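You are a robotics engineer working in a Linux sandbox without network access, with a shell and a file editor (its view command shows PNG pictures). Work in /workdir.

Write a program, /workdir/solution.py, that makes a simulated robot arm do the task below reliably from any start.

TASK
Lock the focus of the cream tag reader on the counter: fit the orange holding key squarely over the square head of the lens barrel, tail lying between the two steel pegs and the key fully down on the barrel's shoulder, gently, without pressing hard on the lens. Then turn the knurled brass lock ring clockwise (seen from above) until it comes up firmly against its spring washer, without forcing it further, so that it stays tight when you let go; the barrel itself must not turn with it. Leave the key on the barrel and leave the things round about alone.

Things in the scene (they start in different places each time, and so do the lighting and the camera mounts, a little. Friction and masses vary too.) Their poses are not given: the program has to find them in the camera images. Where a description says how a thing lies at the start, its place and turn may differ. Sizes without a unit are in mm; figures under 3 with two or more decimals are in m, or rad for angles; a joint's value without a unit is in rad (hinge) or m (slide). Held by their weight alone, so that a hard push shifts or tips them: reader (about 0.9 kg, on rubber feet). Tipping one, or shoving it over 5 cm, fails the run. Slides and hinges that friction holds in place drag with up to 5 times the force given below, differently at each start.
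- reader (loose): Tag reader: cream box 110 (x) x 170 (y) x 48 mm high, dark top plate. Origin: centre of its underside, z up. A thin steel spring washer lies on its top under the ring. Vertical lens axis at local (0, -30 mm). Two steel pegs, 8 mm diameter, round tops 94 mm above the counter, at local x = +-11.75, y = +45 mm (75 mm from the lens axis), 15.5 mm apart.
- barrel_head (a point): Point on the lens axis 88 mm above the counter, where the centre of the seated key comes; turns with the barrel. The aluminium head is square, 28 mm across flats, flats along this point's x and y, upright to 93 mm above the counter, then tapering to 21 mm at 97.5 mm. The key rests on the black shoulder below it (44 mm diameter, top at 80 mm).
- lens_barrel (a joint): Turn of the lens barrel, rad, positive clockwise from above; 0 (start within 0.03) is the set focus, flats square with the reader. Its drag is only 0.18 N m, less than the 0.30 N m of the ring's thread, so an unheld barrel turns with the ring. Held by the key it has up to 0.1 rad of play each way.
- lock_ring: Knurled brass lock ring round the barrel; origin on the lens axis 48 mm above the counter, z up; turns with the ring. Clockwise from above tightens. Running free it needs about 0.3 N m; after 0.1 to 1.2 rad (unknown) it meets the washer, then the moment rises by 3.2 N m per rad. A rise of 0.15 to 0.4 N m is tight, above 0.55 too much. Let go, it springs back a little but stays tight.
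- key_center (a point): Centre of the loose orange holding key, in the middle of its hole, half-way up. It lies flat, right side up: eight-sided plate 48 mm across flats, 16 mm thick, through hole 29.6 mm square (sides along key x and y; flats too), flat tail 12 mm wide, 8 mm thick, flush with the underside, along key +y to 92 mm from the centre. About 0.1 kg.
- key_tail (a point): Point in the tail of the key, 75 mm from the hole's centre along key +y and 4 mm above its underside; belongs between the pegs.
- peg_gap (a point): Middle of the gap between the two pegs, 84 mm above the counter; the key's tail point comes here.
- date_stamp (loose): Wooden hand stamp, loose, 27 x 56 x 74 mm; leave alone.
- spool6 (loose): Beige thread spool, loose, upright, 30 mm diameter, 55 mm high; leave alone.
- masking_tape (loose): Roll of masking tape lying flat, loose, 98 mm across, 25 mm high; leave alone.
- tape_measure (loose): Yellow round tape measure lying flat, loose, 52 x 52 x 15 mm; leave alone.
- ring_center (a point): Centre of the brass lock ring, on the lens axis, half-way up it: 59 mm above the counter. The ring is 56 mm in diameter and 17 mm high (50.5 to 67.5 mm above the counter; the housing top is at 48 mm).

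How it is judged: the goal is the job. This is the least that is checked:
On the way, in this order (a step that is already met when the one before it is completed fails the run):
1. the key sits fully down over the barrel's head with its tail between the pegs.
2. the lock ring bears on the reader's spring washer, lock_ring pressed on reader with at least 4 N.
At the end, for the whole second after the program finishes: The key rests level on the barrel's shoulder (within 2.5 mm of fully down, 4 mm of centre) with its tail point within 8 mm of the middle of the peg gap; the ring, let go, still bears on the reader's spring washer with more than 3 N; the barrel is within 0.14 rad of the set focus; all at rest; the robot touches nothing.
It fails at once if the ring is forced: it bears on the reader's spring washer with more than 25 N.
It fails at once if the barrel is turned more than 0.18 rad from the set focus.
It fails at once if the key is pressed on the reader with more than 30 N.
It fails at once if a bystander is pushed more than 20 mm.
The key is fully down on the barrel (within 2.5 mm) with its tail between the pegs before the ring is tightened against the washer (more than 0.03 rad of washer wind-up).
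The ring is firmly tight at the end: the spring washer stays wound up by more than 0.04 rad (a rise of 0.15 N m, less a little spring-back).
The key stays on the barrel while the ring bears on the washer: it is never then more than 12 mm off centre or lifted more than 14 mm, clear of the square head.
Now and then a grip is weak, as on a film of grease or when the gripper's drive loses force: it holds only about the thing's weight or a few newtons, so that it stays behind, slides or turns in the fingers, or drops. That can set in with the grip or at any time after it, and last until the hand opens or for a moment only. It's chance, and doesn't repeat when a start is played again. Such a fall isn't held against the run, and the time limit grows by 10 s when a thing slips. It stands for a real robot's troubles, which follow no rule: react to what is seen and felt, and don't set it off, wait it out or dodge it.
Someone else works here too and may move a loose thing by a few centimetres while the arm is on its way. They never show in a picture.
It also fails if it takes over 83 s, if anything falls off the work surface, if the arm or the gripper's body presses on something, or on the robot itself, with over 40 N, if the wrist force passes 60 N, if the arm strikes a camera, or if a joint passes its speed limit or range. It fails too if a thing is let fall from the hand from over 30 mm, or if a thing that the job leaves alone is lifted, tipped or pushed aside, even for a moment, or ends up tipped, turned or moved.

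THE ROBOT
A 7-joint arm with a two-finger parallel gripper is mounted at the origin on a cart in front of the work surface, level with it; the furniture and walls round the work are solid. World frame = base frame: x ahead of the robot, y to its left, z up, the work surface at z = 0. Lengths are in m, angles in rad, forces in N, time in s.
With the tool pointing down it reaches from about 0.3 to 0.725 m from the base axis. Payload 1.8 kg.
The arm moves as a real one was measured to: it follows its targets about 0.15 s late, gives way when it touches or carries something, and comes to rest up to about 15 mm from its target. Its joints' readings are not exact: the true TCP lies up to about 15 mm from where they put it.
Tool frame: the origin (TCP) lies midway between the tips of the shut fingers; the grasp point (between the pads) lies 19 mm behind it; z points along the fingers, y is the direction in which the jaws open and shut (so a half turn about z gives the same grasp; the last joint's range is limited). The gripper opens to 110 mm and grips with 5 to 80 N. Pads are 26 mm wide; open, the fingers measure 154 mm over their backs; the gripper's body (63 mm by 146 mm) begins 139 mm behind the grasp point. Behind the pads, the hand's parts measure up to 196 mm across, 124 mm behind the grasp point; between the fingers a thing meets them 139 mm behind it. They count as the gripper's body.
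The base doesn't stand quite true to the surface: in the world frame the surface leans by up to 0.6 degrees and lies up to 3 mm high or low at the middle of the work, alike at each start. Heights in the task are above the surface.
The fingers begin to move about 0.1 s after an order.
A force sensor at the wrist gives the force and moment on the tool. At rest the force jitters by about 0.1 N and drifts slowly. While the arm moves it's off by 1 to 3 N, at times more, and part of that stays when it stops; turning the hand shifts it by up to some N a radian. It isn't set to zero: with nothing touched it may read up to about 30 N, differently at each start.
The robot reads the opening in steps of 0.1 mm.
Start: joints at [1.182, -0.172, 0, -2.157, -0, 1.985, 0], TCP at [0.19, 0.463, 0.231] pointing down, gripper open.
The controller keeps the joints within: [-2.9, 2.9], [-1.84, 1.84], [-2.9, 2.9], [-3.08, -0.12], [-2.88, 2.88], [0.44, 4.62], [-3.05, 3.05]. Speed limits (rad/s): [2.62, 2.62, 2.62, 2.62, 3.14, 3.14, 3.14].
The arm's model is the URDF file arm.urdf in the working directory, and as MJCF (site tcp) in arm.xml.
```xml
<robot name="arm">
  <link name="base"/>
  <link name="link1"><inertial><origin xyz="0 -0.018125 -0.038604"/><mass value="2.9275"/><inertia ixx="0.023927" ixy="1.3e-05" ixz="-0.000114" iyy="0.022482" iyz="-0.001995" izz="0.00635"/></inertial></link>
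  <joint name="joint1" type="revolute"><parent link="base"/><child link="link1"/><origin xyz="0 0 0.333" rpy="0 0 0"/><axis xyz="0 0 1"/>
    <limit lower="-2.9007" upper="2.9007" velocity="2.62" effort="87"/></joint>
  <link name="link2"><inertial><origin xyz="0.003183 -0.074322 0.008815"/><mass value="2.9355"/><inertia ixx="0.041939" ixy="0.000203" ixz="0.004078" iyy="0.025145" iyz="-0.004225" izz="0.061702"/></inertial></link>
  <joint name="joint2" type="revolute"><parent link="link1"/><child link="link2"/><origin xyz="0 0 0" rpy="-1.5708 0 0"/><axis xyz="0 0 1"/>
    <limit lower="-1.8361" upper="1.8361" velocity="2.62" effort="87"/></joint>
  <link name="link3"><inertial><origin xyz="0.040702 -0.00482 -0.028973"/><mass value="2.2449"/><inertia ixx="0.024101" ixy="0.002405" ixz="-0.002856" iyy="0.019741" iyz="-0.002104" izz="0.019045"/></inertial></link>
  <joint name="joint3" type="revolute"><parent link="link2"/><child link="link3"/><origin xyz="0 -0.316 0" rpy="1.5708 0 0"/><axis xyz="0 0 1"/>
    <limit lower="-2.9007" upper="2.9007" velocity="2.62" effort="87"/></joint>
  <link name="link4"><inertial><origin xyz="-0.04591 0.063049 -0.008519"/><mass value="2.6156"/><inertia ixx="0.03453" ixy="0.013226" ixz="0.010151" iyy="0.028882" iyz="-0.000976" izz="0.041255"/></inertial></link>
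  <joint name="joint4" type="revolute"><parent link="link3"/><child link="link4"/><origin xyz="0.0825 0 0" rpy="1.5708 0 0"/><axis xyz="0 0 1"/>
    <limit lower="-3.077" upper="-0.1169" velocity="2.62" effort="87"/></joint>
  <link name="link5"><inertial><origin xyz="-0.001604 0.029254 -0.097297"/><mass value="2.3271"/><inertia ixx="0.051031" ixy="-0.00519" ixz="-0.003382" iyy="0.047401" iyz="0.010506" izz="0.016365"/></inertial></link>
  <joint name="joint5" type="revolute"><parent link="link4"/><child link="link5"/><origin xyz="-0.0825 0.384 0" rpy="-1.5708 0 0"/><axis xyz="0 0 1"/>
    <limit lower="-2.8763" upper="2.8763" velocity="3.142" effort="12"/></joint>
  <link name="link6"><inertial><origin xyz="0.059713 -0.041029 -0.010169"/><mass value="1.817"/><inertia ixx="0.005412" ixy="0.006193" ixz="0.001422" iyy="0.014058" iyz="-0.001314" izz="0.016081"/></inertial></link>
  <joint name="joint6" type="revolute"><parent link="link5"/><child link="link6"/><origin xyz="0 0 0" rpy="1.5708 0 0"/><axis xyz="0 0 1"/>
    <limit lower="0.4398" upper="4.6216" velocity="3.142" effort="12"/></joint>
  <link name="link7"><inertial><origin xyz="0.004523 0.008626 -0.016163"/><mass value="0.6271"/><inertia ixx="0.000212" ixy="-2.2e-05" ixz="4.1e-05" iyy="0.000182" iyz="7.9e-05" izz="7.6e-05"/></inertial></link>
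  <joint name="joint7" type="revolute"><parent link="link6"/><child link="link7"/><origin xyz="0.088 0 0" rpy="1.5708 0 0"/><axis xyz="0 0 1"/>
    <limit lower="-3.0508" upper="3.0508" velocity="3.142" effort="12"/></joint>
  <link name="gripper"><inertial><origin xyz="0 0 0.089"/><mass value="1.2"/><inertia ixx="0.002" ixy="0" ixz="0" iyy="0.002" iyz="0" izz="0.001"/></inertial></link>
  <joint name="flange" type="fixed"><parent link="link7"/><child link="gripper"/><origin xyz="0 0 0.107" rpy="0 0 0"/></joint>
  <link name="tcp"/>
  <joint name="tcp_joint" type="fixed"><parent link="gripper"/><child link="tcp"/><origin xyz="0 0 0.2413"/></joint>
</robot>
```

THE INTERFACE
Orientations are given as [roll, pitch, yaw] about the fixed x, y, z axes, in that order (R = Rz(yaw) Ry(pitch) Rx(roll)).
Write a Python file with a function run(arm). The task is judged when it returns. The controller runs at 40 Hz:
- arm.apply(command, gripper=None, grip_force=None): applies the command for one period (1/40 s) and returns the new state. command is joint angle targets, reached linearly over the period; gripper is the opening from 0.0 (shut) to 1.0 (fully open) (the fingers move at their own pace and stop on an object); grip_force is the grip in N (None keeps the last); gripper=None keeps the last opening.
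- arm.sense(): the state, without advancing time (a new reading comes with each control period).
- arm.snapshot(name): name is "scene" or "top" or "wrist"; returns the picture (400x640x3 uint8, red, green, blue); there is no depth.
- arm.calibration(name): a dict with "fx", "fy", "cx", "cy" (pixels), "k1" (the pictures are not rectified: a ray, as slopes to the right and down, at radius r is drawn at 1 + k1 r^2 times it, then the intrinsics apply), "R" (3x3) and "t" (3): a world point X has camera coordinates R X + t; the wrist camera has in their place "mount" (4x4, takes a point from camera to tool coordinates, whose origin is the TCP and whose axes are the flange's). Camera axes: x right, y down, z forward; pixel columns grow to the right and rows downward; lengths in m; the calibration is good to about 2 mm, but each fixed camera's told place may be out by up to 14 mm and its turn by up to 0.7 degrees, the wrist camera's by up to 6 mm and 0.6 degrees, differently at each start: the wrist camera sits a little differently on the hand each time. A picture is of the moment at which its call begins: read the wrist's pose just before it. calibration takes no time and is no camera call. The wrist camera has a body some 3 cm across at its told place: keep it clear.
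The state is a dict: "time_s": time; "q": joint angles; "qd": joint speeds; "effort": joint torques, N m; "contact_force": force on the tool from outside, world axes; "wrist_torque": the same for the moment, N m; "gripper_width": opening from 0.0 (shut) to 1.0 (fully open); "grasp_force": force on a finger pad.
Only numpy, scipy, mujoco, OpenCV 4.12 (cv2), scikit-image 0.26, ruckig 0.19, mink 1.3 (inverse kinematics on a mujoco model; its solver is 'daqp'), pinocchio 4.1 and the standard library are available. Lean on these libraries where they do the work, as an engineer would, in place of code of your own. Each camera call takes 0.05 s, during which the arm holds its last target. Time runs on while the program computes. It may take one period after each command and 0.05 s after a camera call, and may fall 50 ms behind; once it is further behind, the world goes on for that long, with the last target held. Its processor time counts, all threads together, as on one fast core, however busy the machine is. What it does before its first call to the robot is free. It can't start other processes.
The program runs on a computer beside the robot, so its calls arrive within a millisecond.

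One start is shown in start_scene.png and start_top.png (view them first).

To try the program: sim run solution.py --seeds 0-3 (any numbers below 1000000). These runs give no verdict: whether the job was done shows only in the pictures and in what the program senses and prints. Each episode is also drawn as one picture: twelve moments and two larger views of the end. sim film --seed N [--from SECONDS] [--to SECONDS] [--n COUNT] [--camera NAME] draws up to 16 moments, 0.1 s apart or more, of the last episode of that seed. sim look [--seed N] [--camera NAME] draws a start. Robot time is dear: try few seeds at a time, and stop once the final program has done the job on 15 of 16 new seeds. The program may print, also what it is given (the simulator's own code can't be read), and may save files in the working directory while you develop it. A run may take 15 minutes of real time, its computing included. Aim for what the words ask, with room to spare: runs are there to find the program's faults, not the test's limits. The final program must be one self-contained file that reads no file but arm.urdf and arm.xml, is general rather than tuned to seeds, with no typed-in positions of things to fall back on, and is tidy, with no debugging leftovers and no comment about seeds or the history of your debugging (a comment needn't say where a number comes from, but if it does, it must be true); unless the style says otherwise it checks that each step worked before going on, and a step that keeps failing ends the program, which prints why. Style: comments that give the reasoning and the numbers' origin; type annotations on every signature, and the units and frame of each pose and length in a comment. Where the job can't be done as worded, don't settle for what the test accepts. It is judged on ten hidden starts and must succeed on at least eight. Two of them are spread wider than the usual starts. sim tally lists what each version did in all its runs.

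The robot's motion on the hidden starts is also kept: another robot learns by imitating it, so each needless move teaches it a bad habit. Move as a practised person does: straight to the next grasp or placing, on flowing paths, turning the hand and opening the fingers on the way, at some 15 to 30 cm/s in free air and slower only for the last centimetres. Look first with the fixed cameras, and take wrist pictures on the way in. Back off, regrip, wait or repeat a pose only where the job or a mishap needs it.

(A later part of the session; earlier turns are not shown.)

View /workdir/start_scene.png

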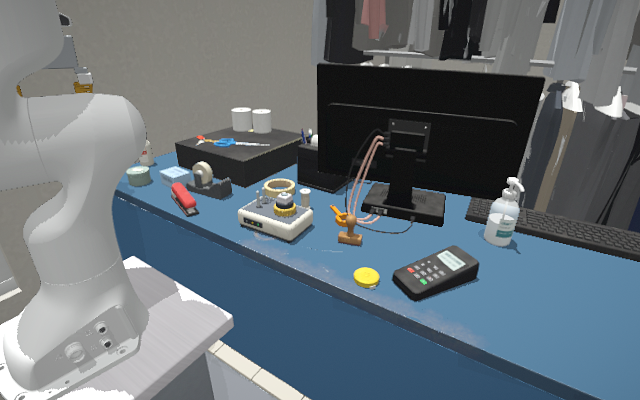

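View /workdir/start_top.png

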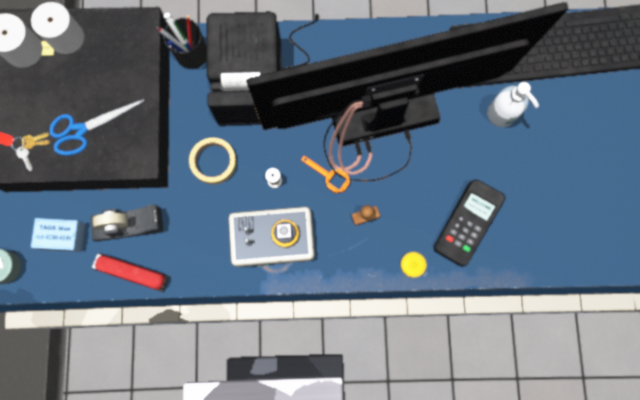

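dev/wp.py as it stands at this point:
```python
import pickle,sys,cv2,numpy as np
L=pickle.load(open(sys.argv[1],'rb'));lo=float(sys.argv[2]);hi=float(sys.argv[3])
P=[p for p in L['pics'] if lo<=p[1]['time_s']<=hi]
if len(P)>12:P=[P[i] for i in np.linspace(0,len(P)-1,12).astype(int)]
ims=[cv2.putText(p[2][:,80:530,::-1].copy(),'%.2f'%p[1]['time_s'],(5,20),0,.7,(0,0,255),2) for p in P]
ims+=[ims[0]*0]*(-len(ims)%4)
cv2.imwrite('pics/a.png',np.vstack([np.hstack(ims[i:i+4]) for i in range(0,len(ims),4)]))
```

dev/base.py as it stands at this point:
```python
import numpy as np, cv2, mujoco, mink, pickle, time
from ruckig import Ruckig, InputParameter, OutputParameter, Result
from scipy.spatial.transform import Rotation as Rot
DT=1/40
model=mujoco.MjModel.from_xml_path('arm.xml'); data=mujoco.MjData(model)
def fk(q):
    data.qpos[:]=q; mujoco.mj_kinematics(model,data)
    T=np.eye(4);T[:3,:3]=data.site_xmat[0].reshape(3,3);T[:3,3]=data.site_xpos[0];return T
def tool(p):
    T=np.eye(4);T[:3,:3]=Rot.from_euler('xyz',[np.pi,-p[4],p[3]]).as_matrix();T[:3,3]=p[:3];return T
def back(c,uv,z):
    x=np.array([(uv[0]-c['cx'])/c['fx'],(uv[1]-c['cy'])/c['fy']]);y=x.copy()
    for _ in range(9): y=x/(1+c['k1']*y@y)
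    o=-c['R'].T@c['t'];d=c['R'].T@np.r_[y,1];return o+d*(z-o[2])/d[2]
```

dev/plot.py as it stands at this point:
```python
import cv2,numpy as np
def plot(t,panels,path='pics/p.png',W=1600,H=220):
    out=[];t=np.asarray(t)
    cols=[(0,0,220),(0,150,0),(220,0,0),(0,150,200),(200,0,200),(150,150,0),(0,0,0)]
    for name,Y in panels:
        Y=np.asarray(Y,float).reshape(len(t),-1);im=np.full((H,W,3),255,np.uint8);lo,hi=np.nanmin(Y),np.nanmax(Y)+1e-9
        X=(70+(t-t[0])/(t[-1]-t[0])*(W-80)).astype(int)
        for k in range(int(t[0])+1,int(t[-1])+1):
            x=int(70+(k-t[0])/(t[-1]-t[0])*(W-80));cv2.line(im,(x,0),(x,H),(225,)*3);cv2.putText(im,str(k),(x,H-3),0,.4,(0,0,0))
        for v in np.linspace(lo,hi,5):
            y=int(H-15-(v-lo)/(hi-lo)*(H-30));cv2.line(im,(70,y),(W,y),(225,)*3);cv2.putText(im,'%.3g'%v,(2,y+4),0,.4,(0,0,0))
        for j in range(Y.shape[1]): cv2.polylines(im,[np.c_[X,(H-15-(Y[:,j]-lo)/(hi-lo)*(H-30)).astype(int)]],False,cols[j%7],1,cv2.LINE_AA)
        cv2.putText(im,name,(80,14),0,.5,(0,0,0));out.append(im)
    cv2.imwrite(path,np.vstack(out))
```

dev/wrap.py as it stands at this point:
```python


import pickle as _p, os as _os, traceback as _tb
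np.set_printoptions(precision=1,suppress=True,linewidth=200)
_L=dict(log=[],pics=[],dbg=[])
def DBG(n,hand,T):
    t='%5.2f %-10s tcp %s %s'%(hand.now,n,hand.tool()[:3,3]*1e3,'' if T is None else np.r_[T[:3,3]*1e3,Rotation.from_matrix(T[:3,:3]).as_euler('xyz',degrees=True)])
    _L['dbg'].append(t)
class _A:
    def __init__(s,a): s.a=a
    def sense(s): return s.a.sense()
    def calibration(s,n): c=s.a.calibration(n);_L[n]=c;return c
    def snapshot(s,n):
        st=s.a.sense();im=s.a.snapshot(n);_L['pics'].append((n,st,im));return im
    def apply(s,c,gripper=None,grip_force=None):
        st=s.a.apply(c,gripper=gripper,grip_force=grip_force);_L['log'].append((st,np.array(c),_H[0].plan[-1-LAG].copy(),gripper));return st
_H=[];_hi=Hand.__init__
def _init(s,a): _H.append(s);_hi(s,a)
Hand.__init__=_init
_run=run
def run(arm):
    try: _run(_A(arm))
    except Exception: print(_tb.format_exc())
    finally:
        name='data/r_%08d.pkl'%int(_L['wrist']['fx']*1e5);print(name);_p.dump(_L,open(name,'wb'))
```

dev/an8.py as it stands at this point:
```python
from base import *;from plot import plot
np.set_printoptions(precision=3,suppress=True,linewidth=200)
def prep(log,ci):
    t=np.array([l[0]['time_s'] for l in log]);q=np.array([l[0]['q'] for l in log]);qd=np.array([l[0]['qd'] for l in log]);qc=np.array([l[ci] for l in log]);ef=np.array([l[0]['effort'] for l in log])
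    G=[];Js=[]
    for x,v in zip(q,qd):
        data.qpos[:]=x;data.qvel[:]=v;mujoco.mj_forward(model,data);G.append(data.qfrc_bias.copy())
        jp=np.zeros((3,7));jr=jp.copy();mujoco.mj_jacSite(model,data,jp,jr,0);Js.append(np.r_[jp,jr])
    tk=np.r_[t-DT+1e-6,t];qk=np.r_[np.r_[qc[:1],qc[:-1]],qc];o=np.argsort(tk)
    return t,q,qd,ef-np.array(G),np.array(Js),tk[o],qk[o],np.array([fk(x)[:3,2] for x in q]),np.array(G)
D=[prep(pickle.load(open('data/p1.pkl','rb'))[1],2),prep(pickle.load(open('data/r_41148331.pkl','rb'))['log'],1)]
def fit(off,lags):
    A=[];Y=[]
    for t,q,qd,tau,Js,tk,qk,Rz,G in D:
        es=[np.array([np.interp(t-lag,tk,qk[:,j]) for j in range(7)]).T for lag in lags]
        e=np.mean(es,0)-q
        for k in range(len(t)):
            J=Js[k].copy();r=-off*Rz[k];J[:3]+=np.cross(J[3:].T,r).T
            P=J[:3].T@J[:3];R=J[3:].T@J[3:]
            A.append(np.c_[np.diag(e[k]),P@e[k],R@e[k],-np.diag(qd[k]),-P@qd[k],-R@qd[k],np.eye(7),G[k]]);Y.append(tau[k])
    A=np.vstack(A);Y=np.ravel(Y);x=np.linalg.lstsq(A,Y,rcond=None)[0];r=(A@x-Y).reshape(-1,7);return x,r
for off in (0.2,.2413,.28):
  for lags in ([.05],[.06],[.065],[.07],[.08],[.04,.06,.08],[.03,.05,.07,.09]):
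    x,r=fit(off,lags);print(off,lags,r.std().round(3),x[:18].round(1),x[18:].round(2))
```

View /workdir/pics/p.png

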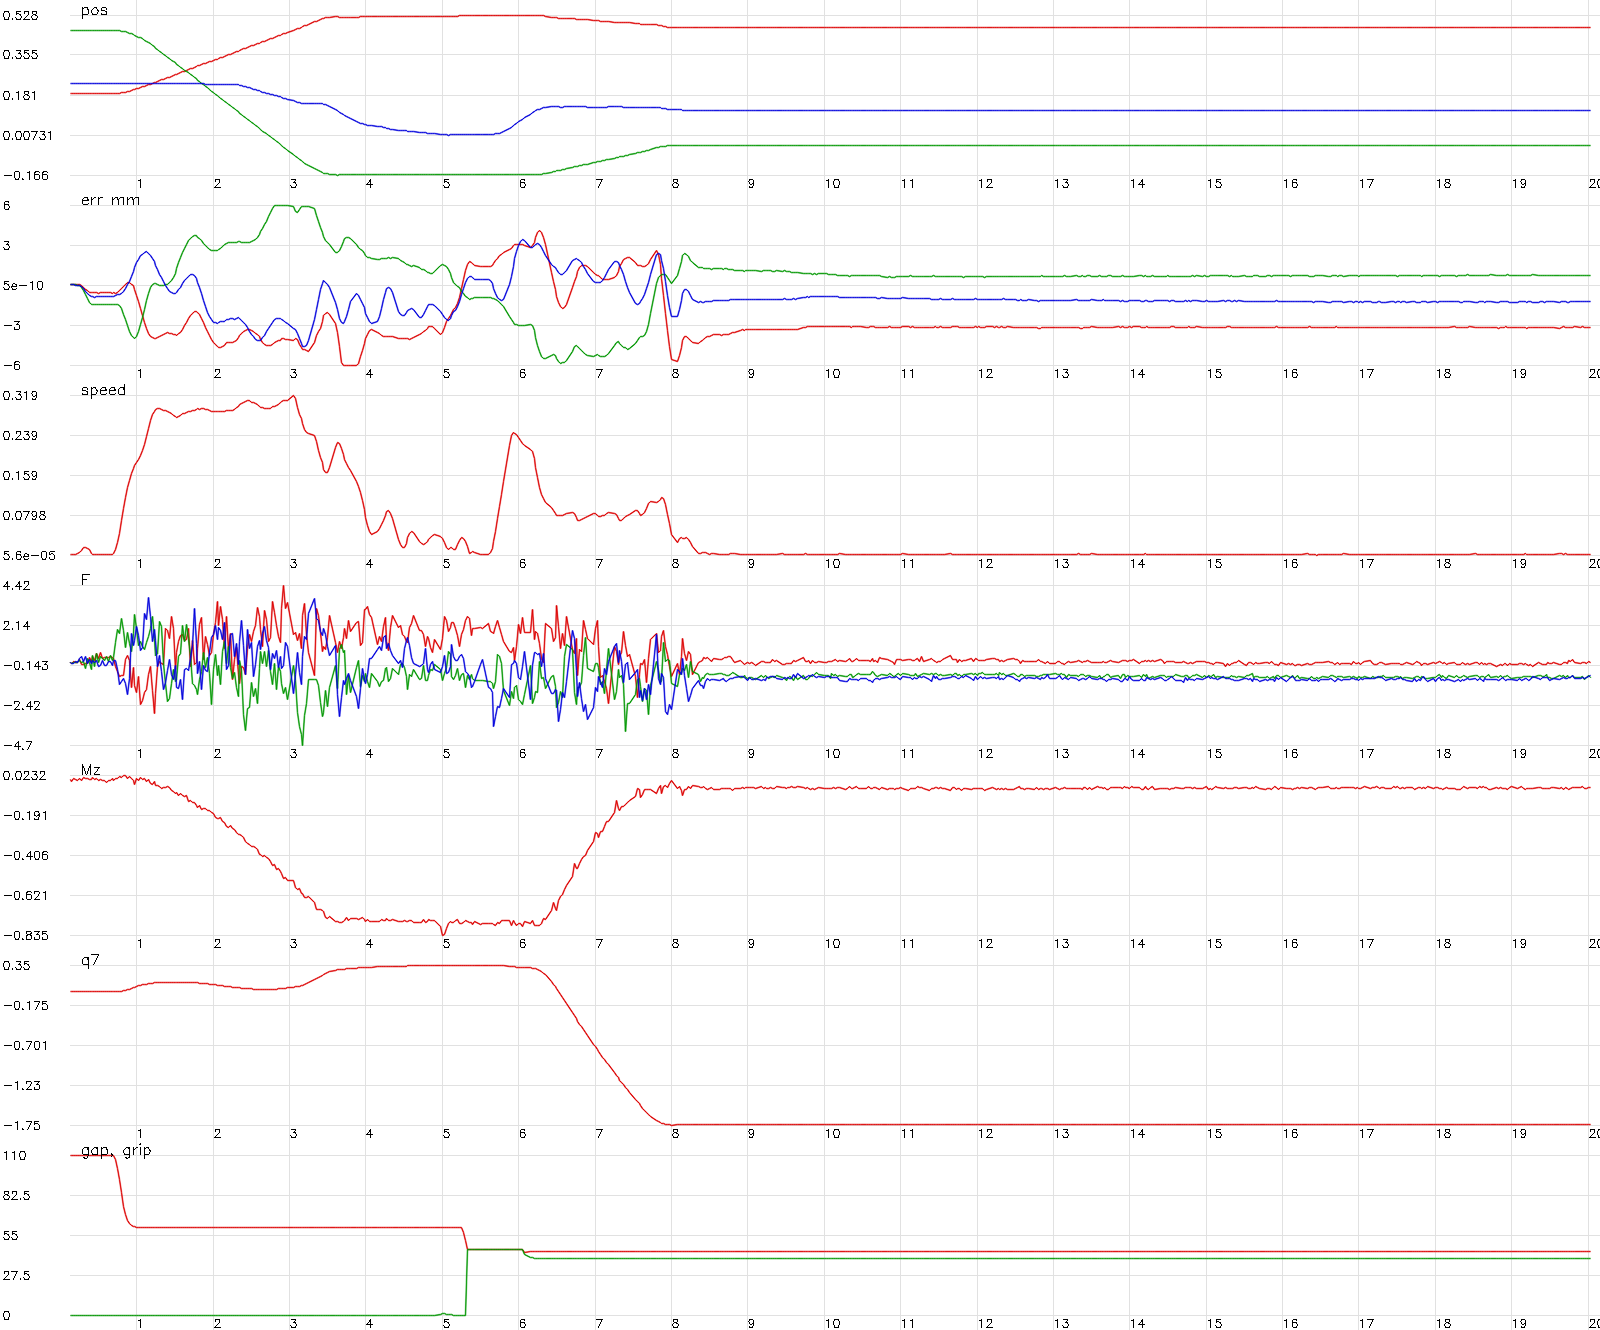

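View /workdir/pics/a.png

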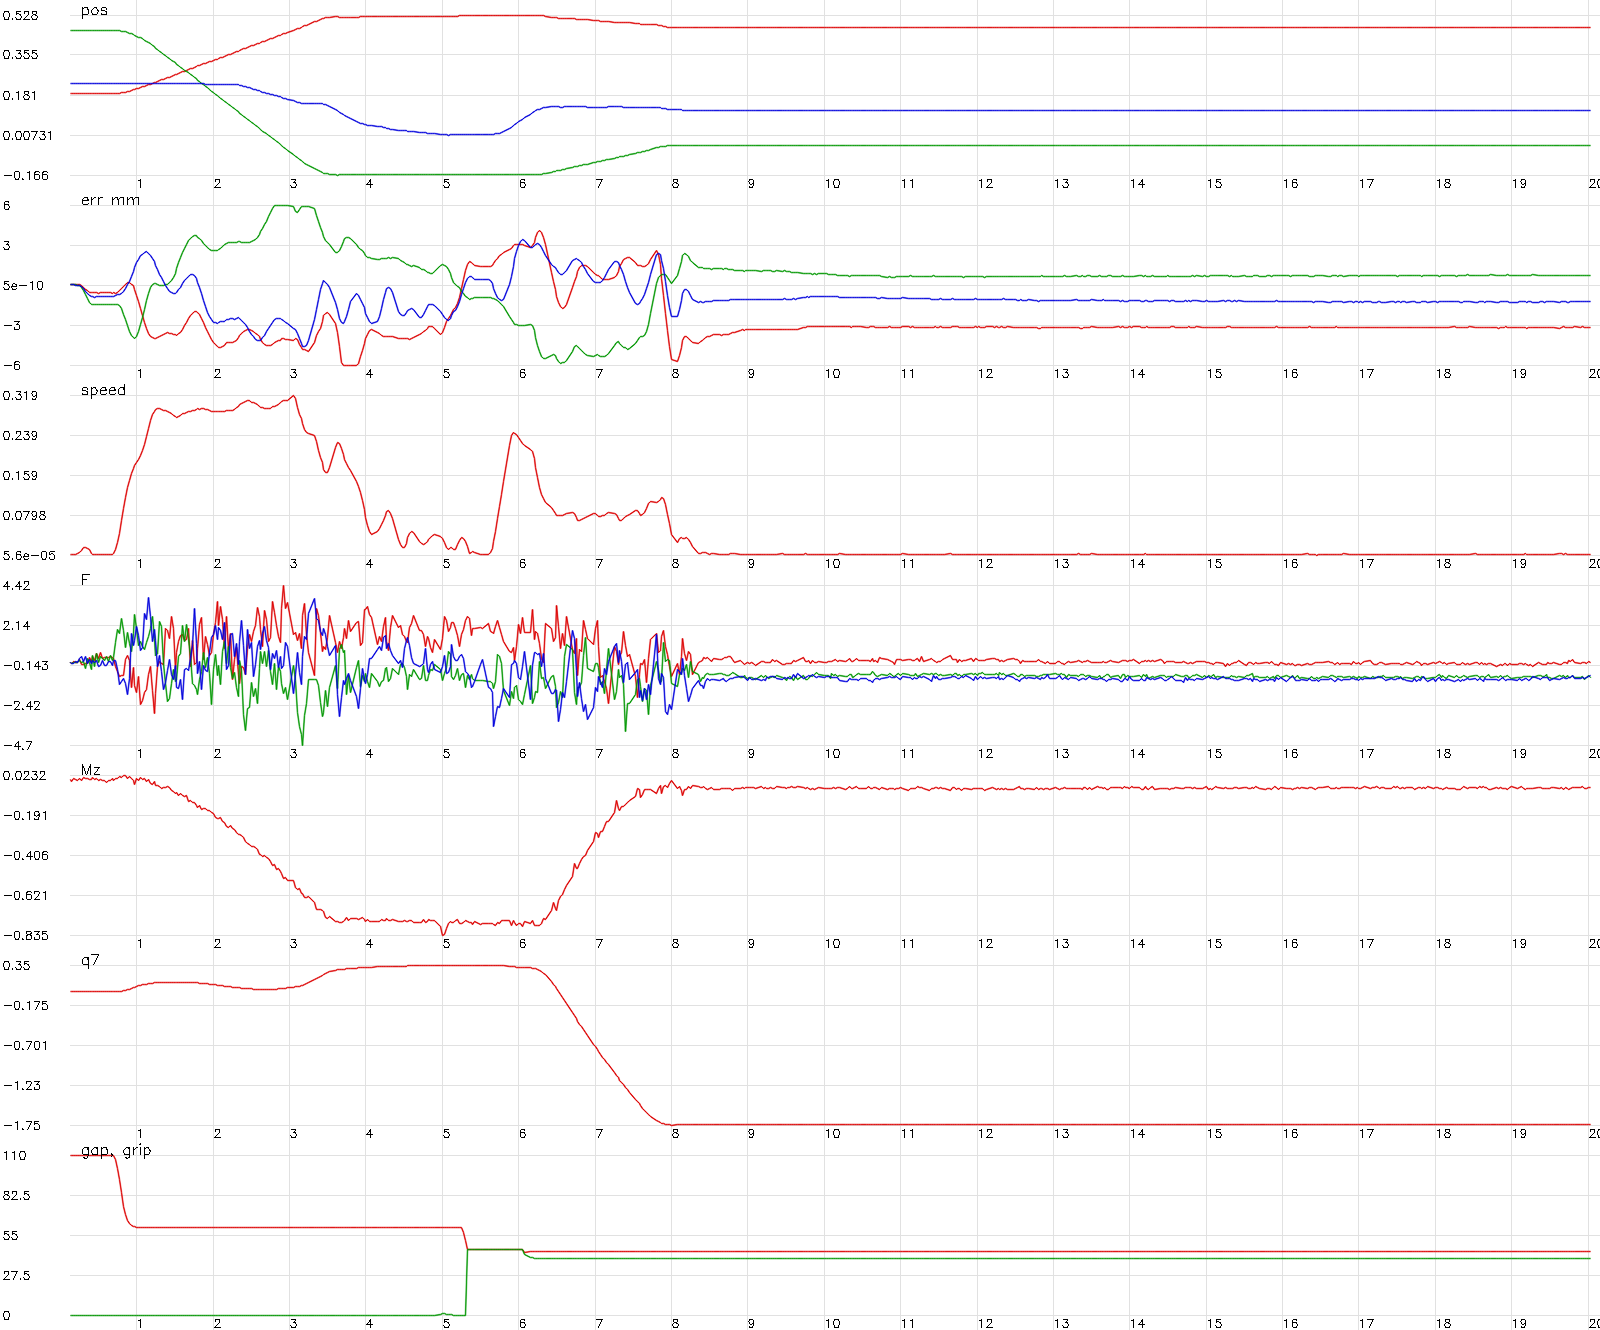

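```bash
cd /workdir; sed -i "s|int(_L\['wrist'\]\['fx'\]\*1e5)|int(abs(_L['top']['t'][0])*1e8)|" dev/wrap.py; cp data/r_41148331.pkl data/s5_a.pkl; python dev/wp.py data/s5_a.pkl 2.9 9
cat > dev/an10.py <<'E'
from base import *;from plot import plot;import sys
np.set_printoptions(precision=3,suppress=True,linewidth=200)
L=pickle.load(open(sys.argv[1],'rb'));log=L['log'][:380]
t=np.array([l[0]['time_s'] for l in log]);g=lambda k:np.array([l[0][k] for l in log]);q=g('q');qr=np.array([l[2] for l in log]);qc=np.array([l[1] for l in log])
T=np.array([fk(x) for x in q]);M=g('wrist_torque');tau=[]
for x,e in zip(q,g('effort')):
    data.qpos[:]=x;data.qvel[:]=0;mujoco.mj_forward(model,data);tau.append(e-data.qfrc_bias)
tau=np.array(tau)
print('err',(qr-q)[-1]*1e3,'cmd-q',(qc-q)[-1]*1e3,'tau',tau[-20:].mean(0),'M0',M[0],'F0',g('contact_force')[0])
plot(t,[('M world',M-M[0]),('M tool',np.einsum('nji,nj->ni',T[:,:3,:3],M)),('yaw',np.arctan2(T[:,1,0],T[:,0,0])),('qerr',1e3*(qr-q)),('tau',tau),('tau7',tau[:,6]),('gap,grip',np.c_[g('gripper_width')*110,g('grasp_force')].clip(35,50))],H=190)
E
python dev/an10.py data/s5_a.pkl
```

View /workdir/pics/p.png

View /workdir/pics/a.png

View /workdir/pics/film_9_1.png

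```text
err [-1.121  1.116  1.906  2.605 -0.101  6.054 -1.042] cmd-q [-22.284  12.311  21.526  12.622   7.724  11.692 -17.718] tau [-0.997  0.199  0.983  1.922  0.247  0.896 -0.369] M0 [-0.744 -0.255  0.553] F0 [  2.423 -12.846  -2.432]
```

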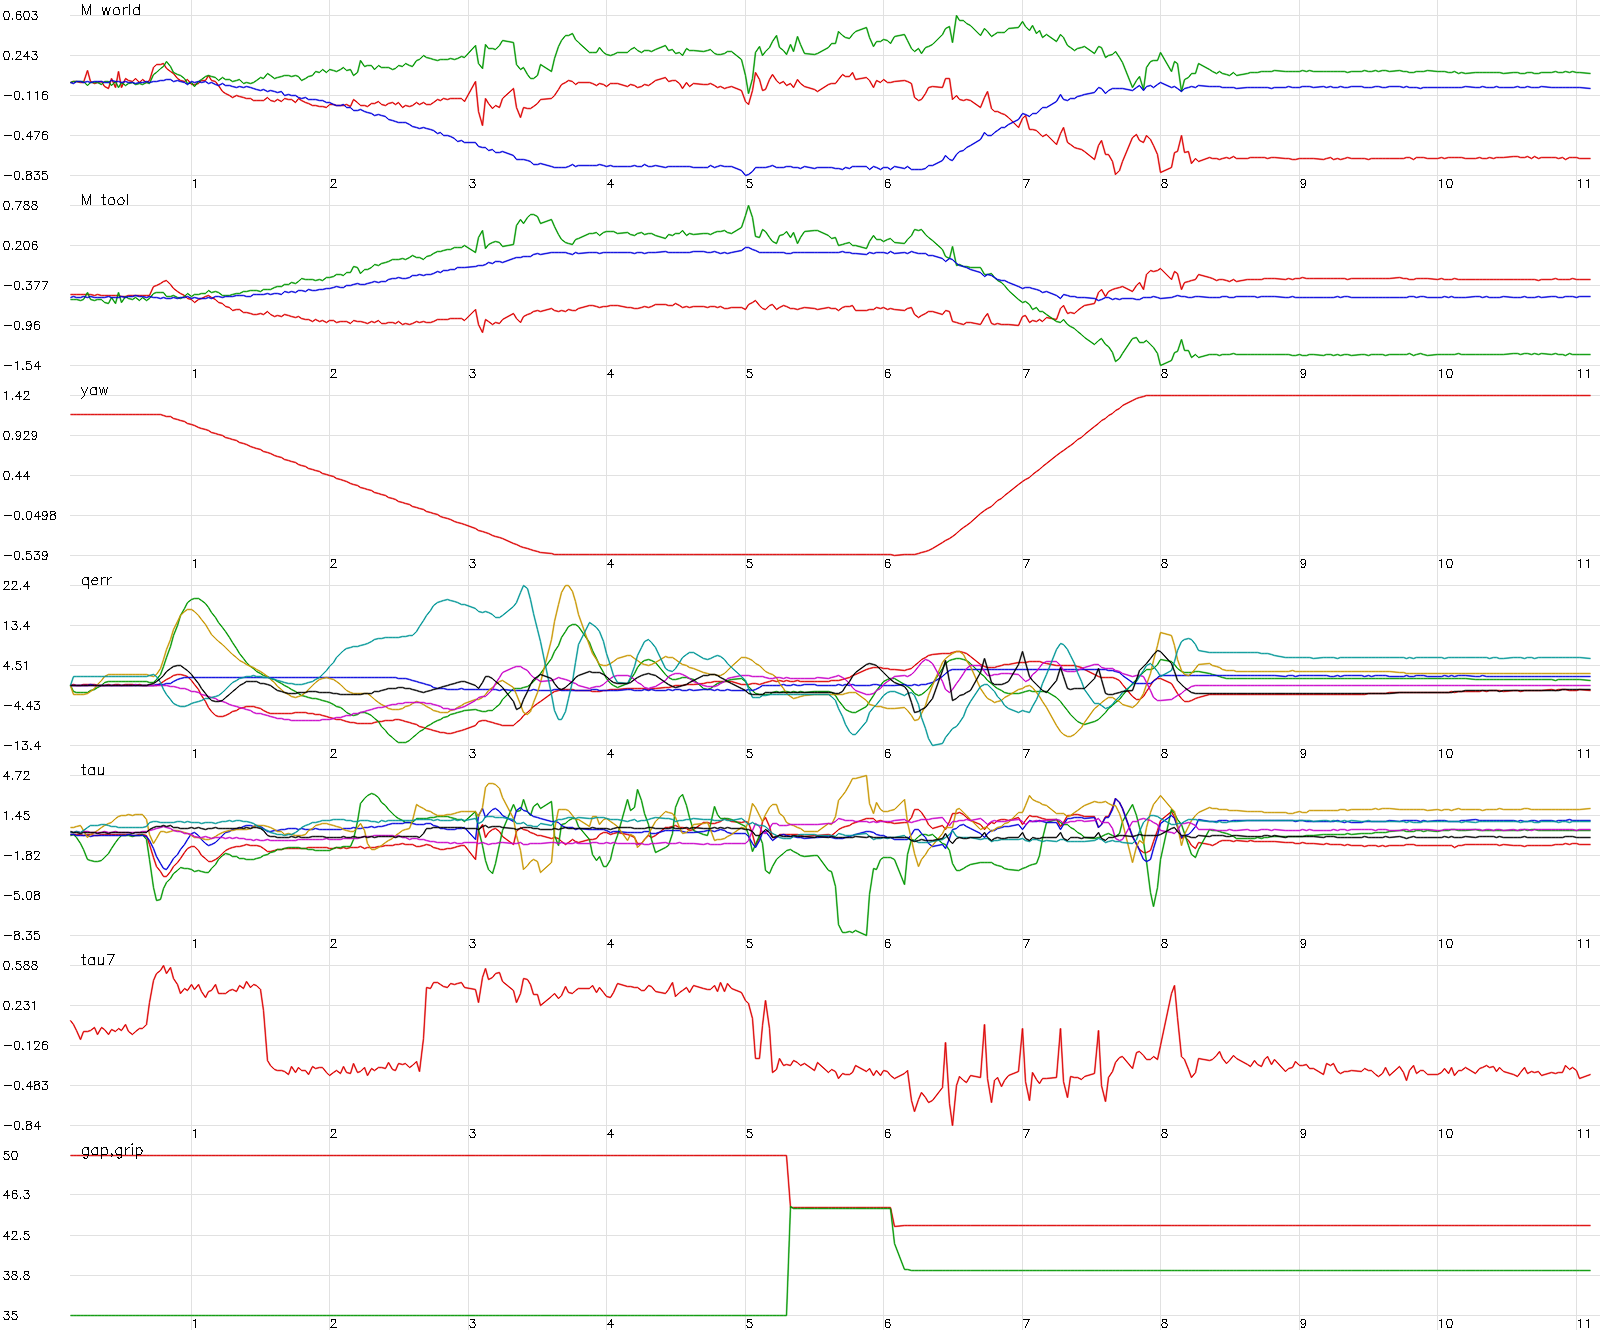

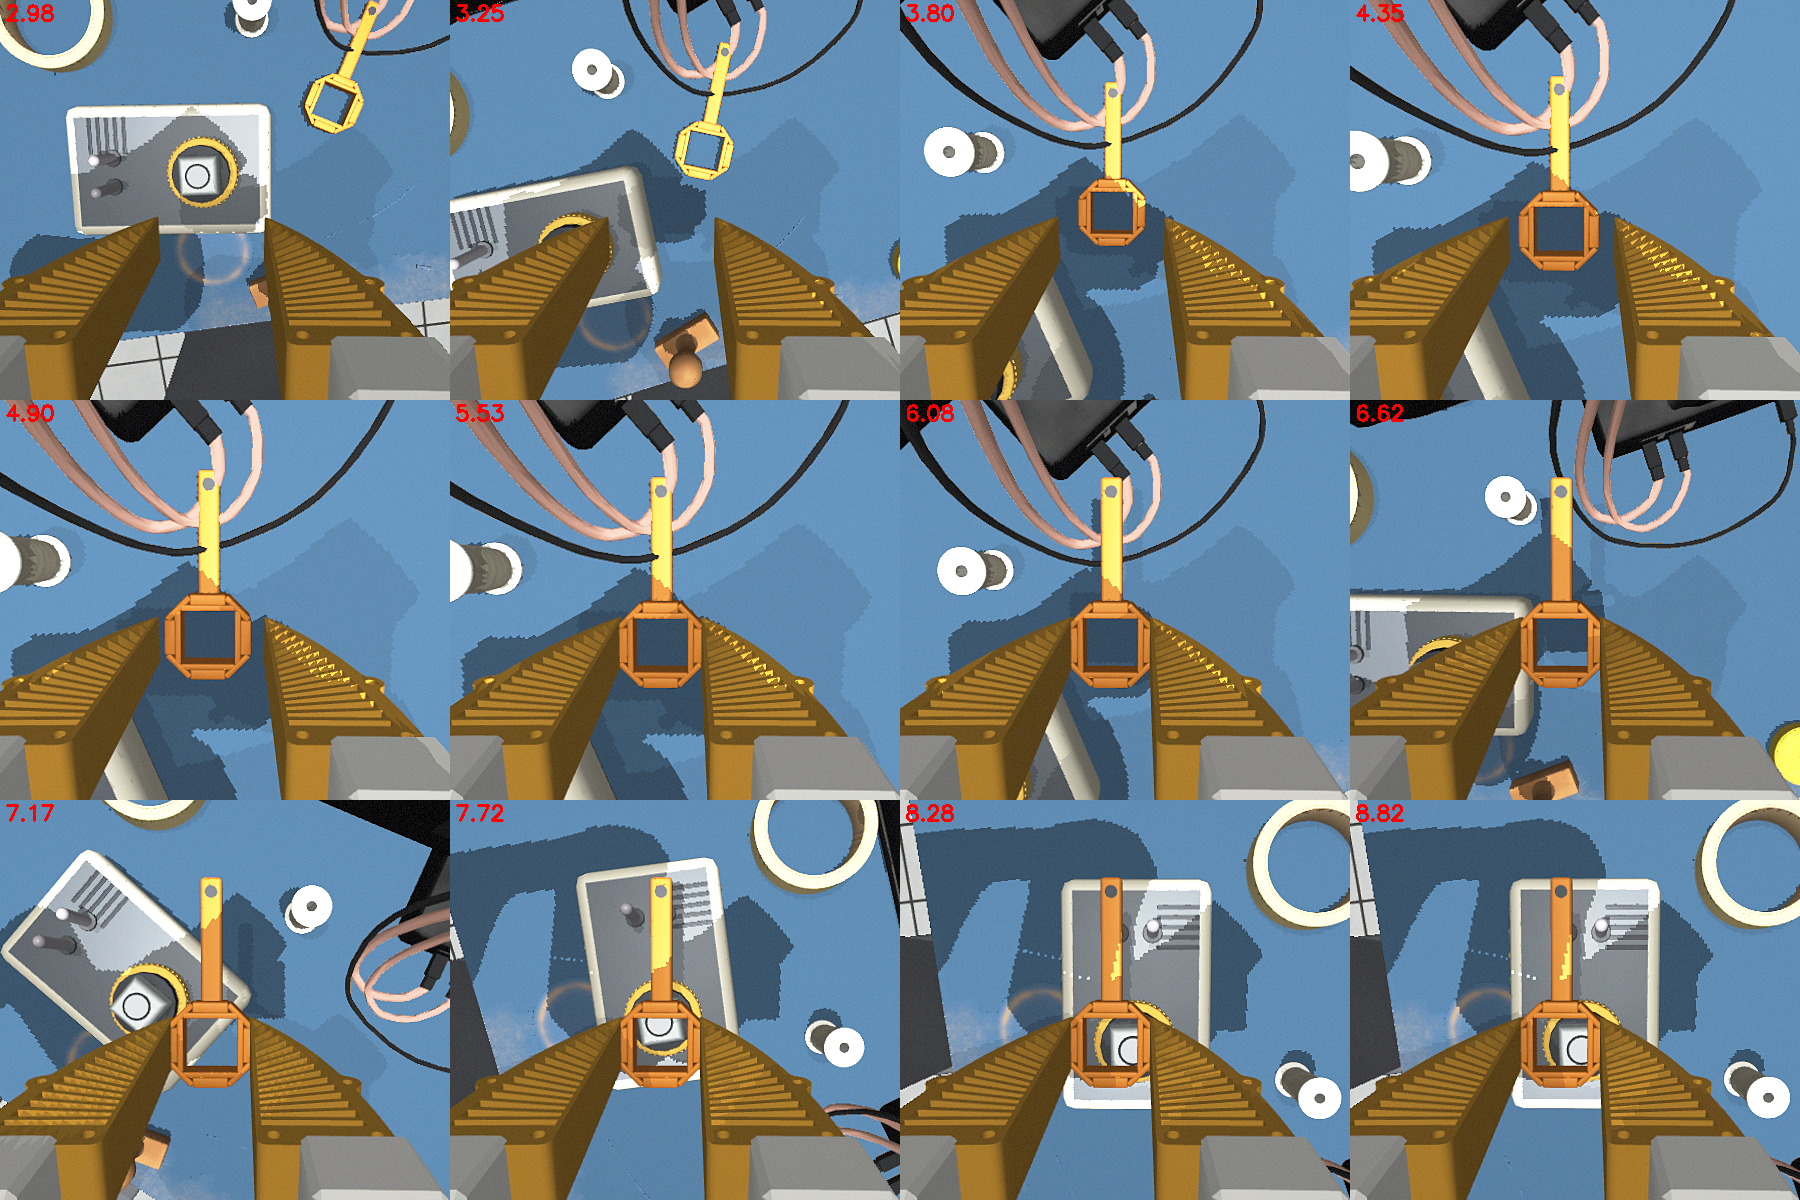

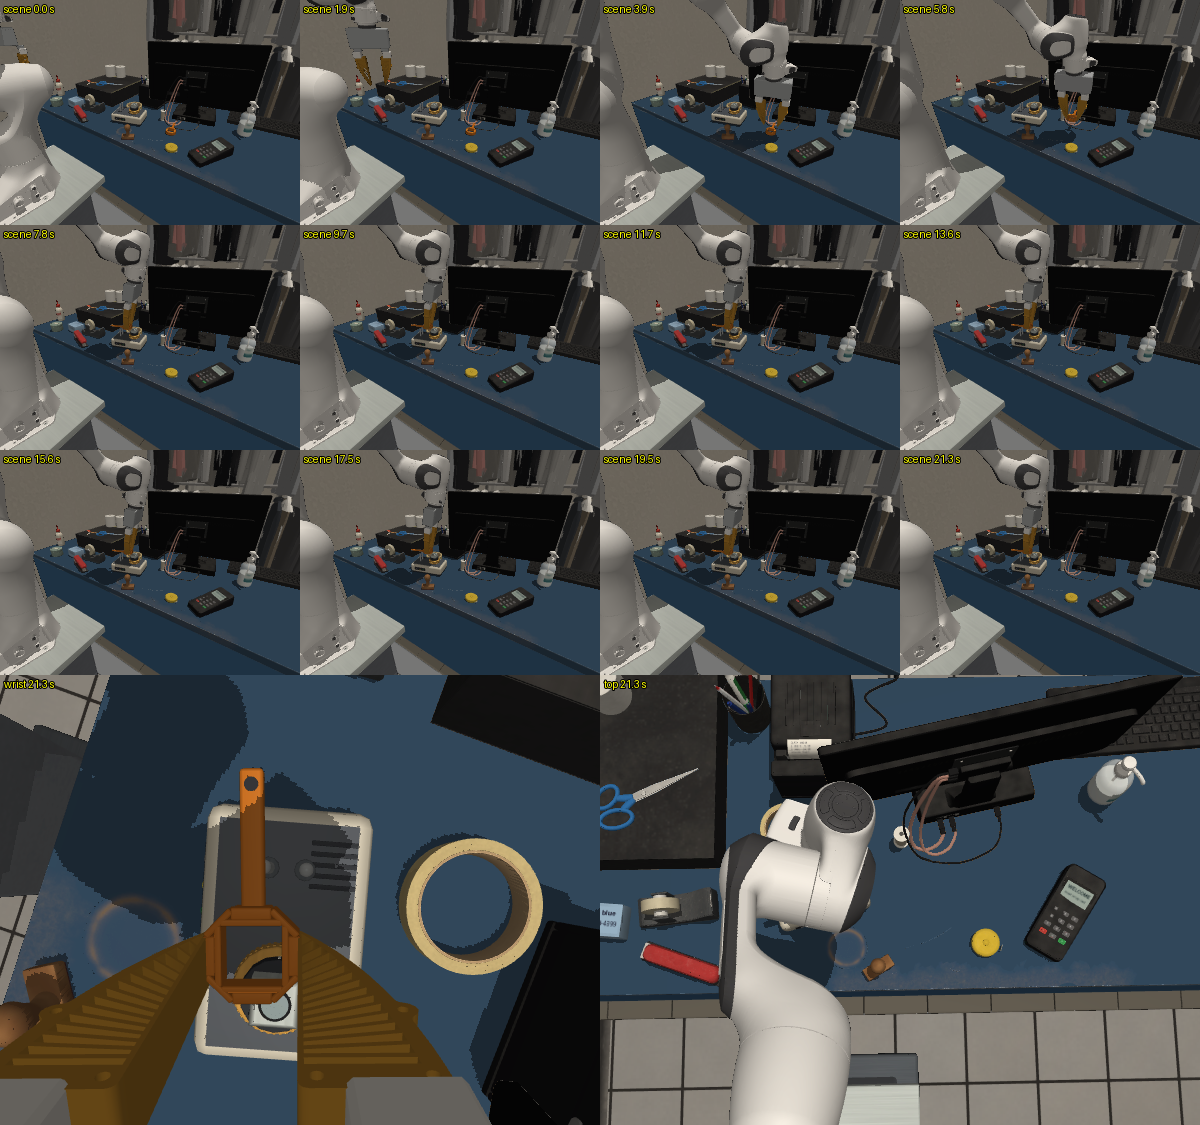

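```bash
cd /workdir; sed -i "s|^D=\[.*|import sys;D=[prep(pickle.load(open(sys.argv[1],'rb'))['log'],1)]|; s|for off in (0.2,.2413,.28)|for off in (.2413,)|; s|for lags in .*|for lags in ([.05],[.06],[.07],[.08]):|" dev/an8.py; python dev/an8.py data/s5_a.pkl
cat > dev/an11.py <<'E'
from base import *
np.set_printoptions(precision=3,suppress=True,linewidth=200)
KQ=np.array([40,30,50,25,35,25,10.]);KX=np.array([750]*3+[15.]*3)
L=pickle.load(open('data/s5_a.pkl','rb'));log=L['log']
for k in (10,215,330,379,450):
    s,c,p,_=log[k];data.qpos[:]=s['q'];mujoco.mj_forward(model,data);J=np.zeros((6,7));mujoco.mj_jacSite(model,data,J[:3],J[3:],0);K=np.diag(KQ)+J.T*KX@J
    print(s['time_s'],'e',(p-s['q'])*1e3,'\n Ke',K@(p-s['q']),'\n K(c-p)',K@(c-p),'\n K(c-q)',K@(c-s['q']),'\n tau',s['effort']-data.qfrc_bias)
E
python dev/an11.py
```

```text
0.2413 [0.05] 0.202 [ 40.6  27.7  50.1  20.4  34.3  24.4   9.2 652.6  10.9   6.7   5.9 -23.9   4.8   3.4   2.2   1.2  35.5   1.5] [ 0.02 -0.01  0.01  0.33  0.01  0.07 -0.05 -0.  ]
0.2413 [0.06] 0.119 [ 40.7  28.8  49.9  22.6  35.4  24.3   9.6 736.2  14.7   6.2   6.4 -10.9   5.4   3.5   2.1   1.2  35.4   1.9] [-0.    0.15 -0.02  0.09  0.02 -0.02 -0.01  0.  ]
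0.2413 [0.07] 0.109 [ 40.3  30.1  49.5  24.1  35.7  23.6   9.5 784.   17.4   5.6   6.7   3.6   5.8   3.4   1.8   1.1  32.    2.1] [-0.02  0.32 -0.04 -0.13  0.03 -0.07  0.01  0.  ]
0.2413 [0.08] 0.18 [ 39.3  31.7  49.1  23.9  35.8  23.1   8.9 811.7  18.6   4.9   6.9  12.5   5.8   3.1   1.6   1.   26.7   2.1] [-0.05  0.47 -0.06 -0.3   0.03 -0.11  0.01  0.01]
0.375 e [ 0.009  0.489  0.033  1.859 -0.035  1.906 -0.057] 
 Ke [ 0.006 -0.442  0.007  0.832 -0.     0.518 -0.002] 
 K(c-p) [-0.    -0.847 -0.005  1.046  0.02   0.691 -0.008] 
 K(c-q) [ 0.005 -1.289  0.002  1.878  0.02   1.208 -0.01 ] 
 tau [-0.177 -2.038 -0.186  0.559  0.066  0.643  0.01 ]
6.05 e [ 3.53   1.554  0.031 -5.115  1.366 -1.393  1.167] 
 Ke [ 0.996  2.302  0.875 -3.011  0.229 -1.397 -0.01 ] 
 K(c-p) [  0.704 -16.611  -0.6    11.603   1.181   0.113  -0.47 ] 
 K(c-q) [  1.699 -14.309   0.275   8.593   1.41   -1.283  -0.48 ] 
 tau [ 0.825 -2.057 -0.401  1.845  0.917 -0.425 -0.399]
9.575 e [-1.864  1.472  2.116  3.125 -0.049  6.12  -1.871] 
 Ke [-0.302 -1.028 -0.117  1.949  0.031  1.244 -0.055] 
 K(c-p) [-0.859 -0.6    0.967  2.361  0.36   1.547 -0.315] 
 K(c-q) [-1.161 -1.628  0.85   4.311  0.391  2.791 -0.37 ] 
 tau [-1.107  0.028  0.951  1.91   0.236  0.934 -0.408]
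11.1 e [-1.121  1.116  1.906  2.605 -0.101  6.054 -1.042] 
 Ke [-0.177 -0.972 -0.036  1.81   0.062  1.157 -0.042] 
 K(c-p) [-0.897 -0.468  0.927  2.339  0.334  1.546 -0.313] 
 K(c-q) [-1.075 -1.44   0.891  4.149  0.396  2.703 -0.355] 
 tau [-0.956  0.206  1.016  1.945  0.234  0.93  -0.391]
13.225 e [-1.046  0.754  1.914  2.478 -0.052  6.088 -1.071] 
 Ke [-0.157 -1.034 -0.02   1.858  0.074  1.171 -0.044] 
 K(c-p) [-0.887 -0.447  0.928  2.29   0.325  1.549 -0.317] 
 K(c-q) [-1.044 -1.48   0.908  4.148  0.399  2.72  -0.361] 
 tau [-0.93   0.161  0.995  1.953  0.215  0.864 -0.362]
```

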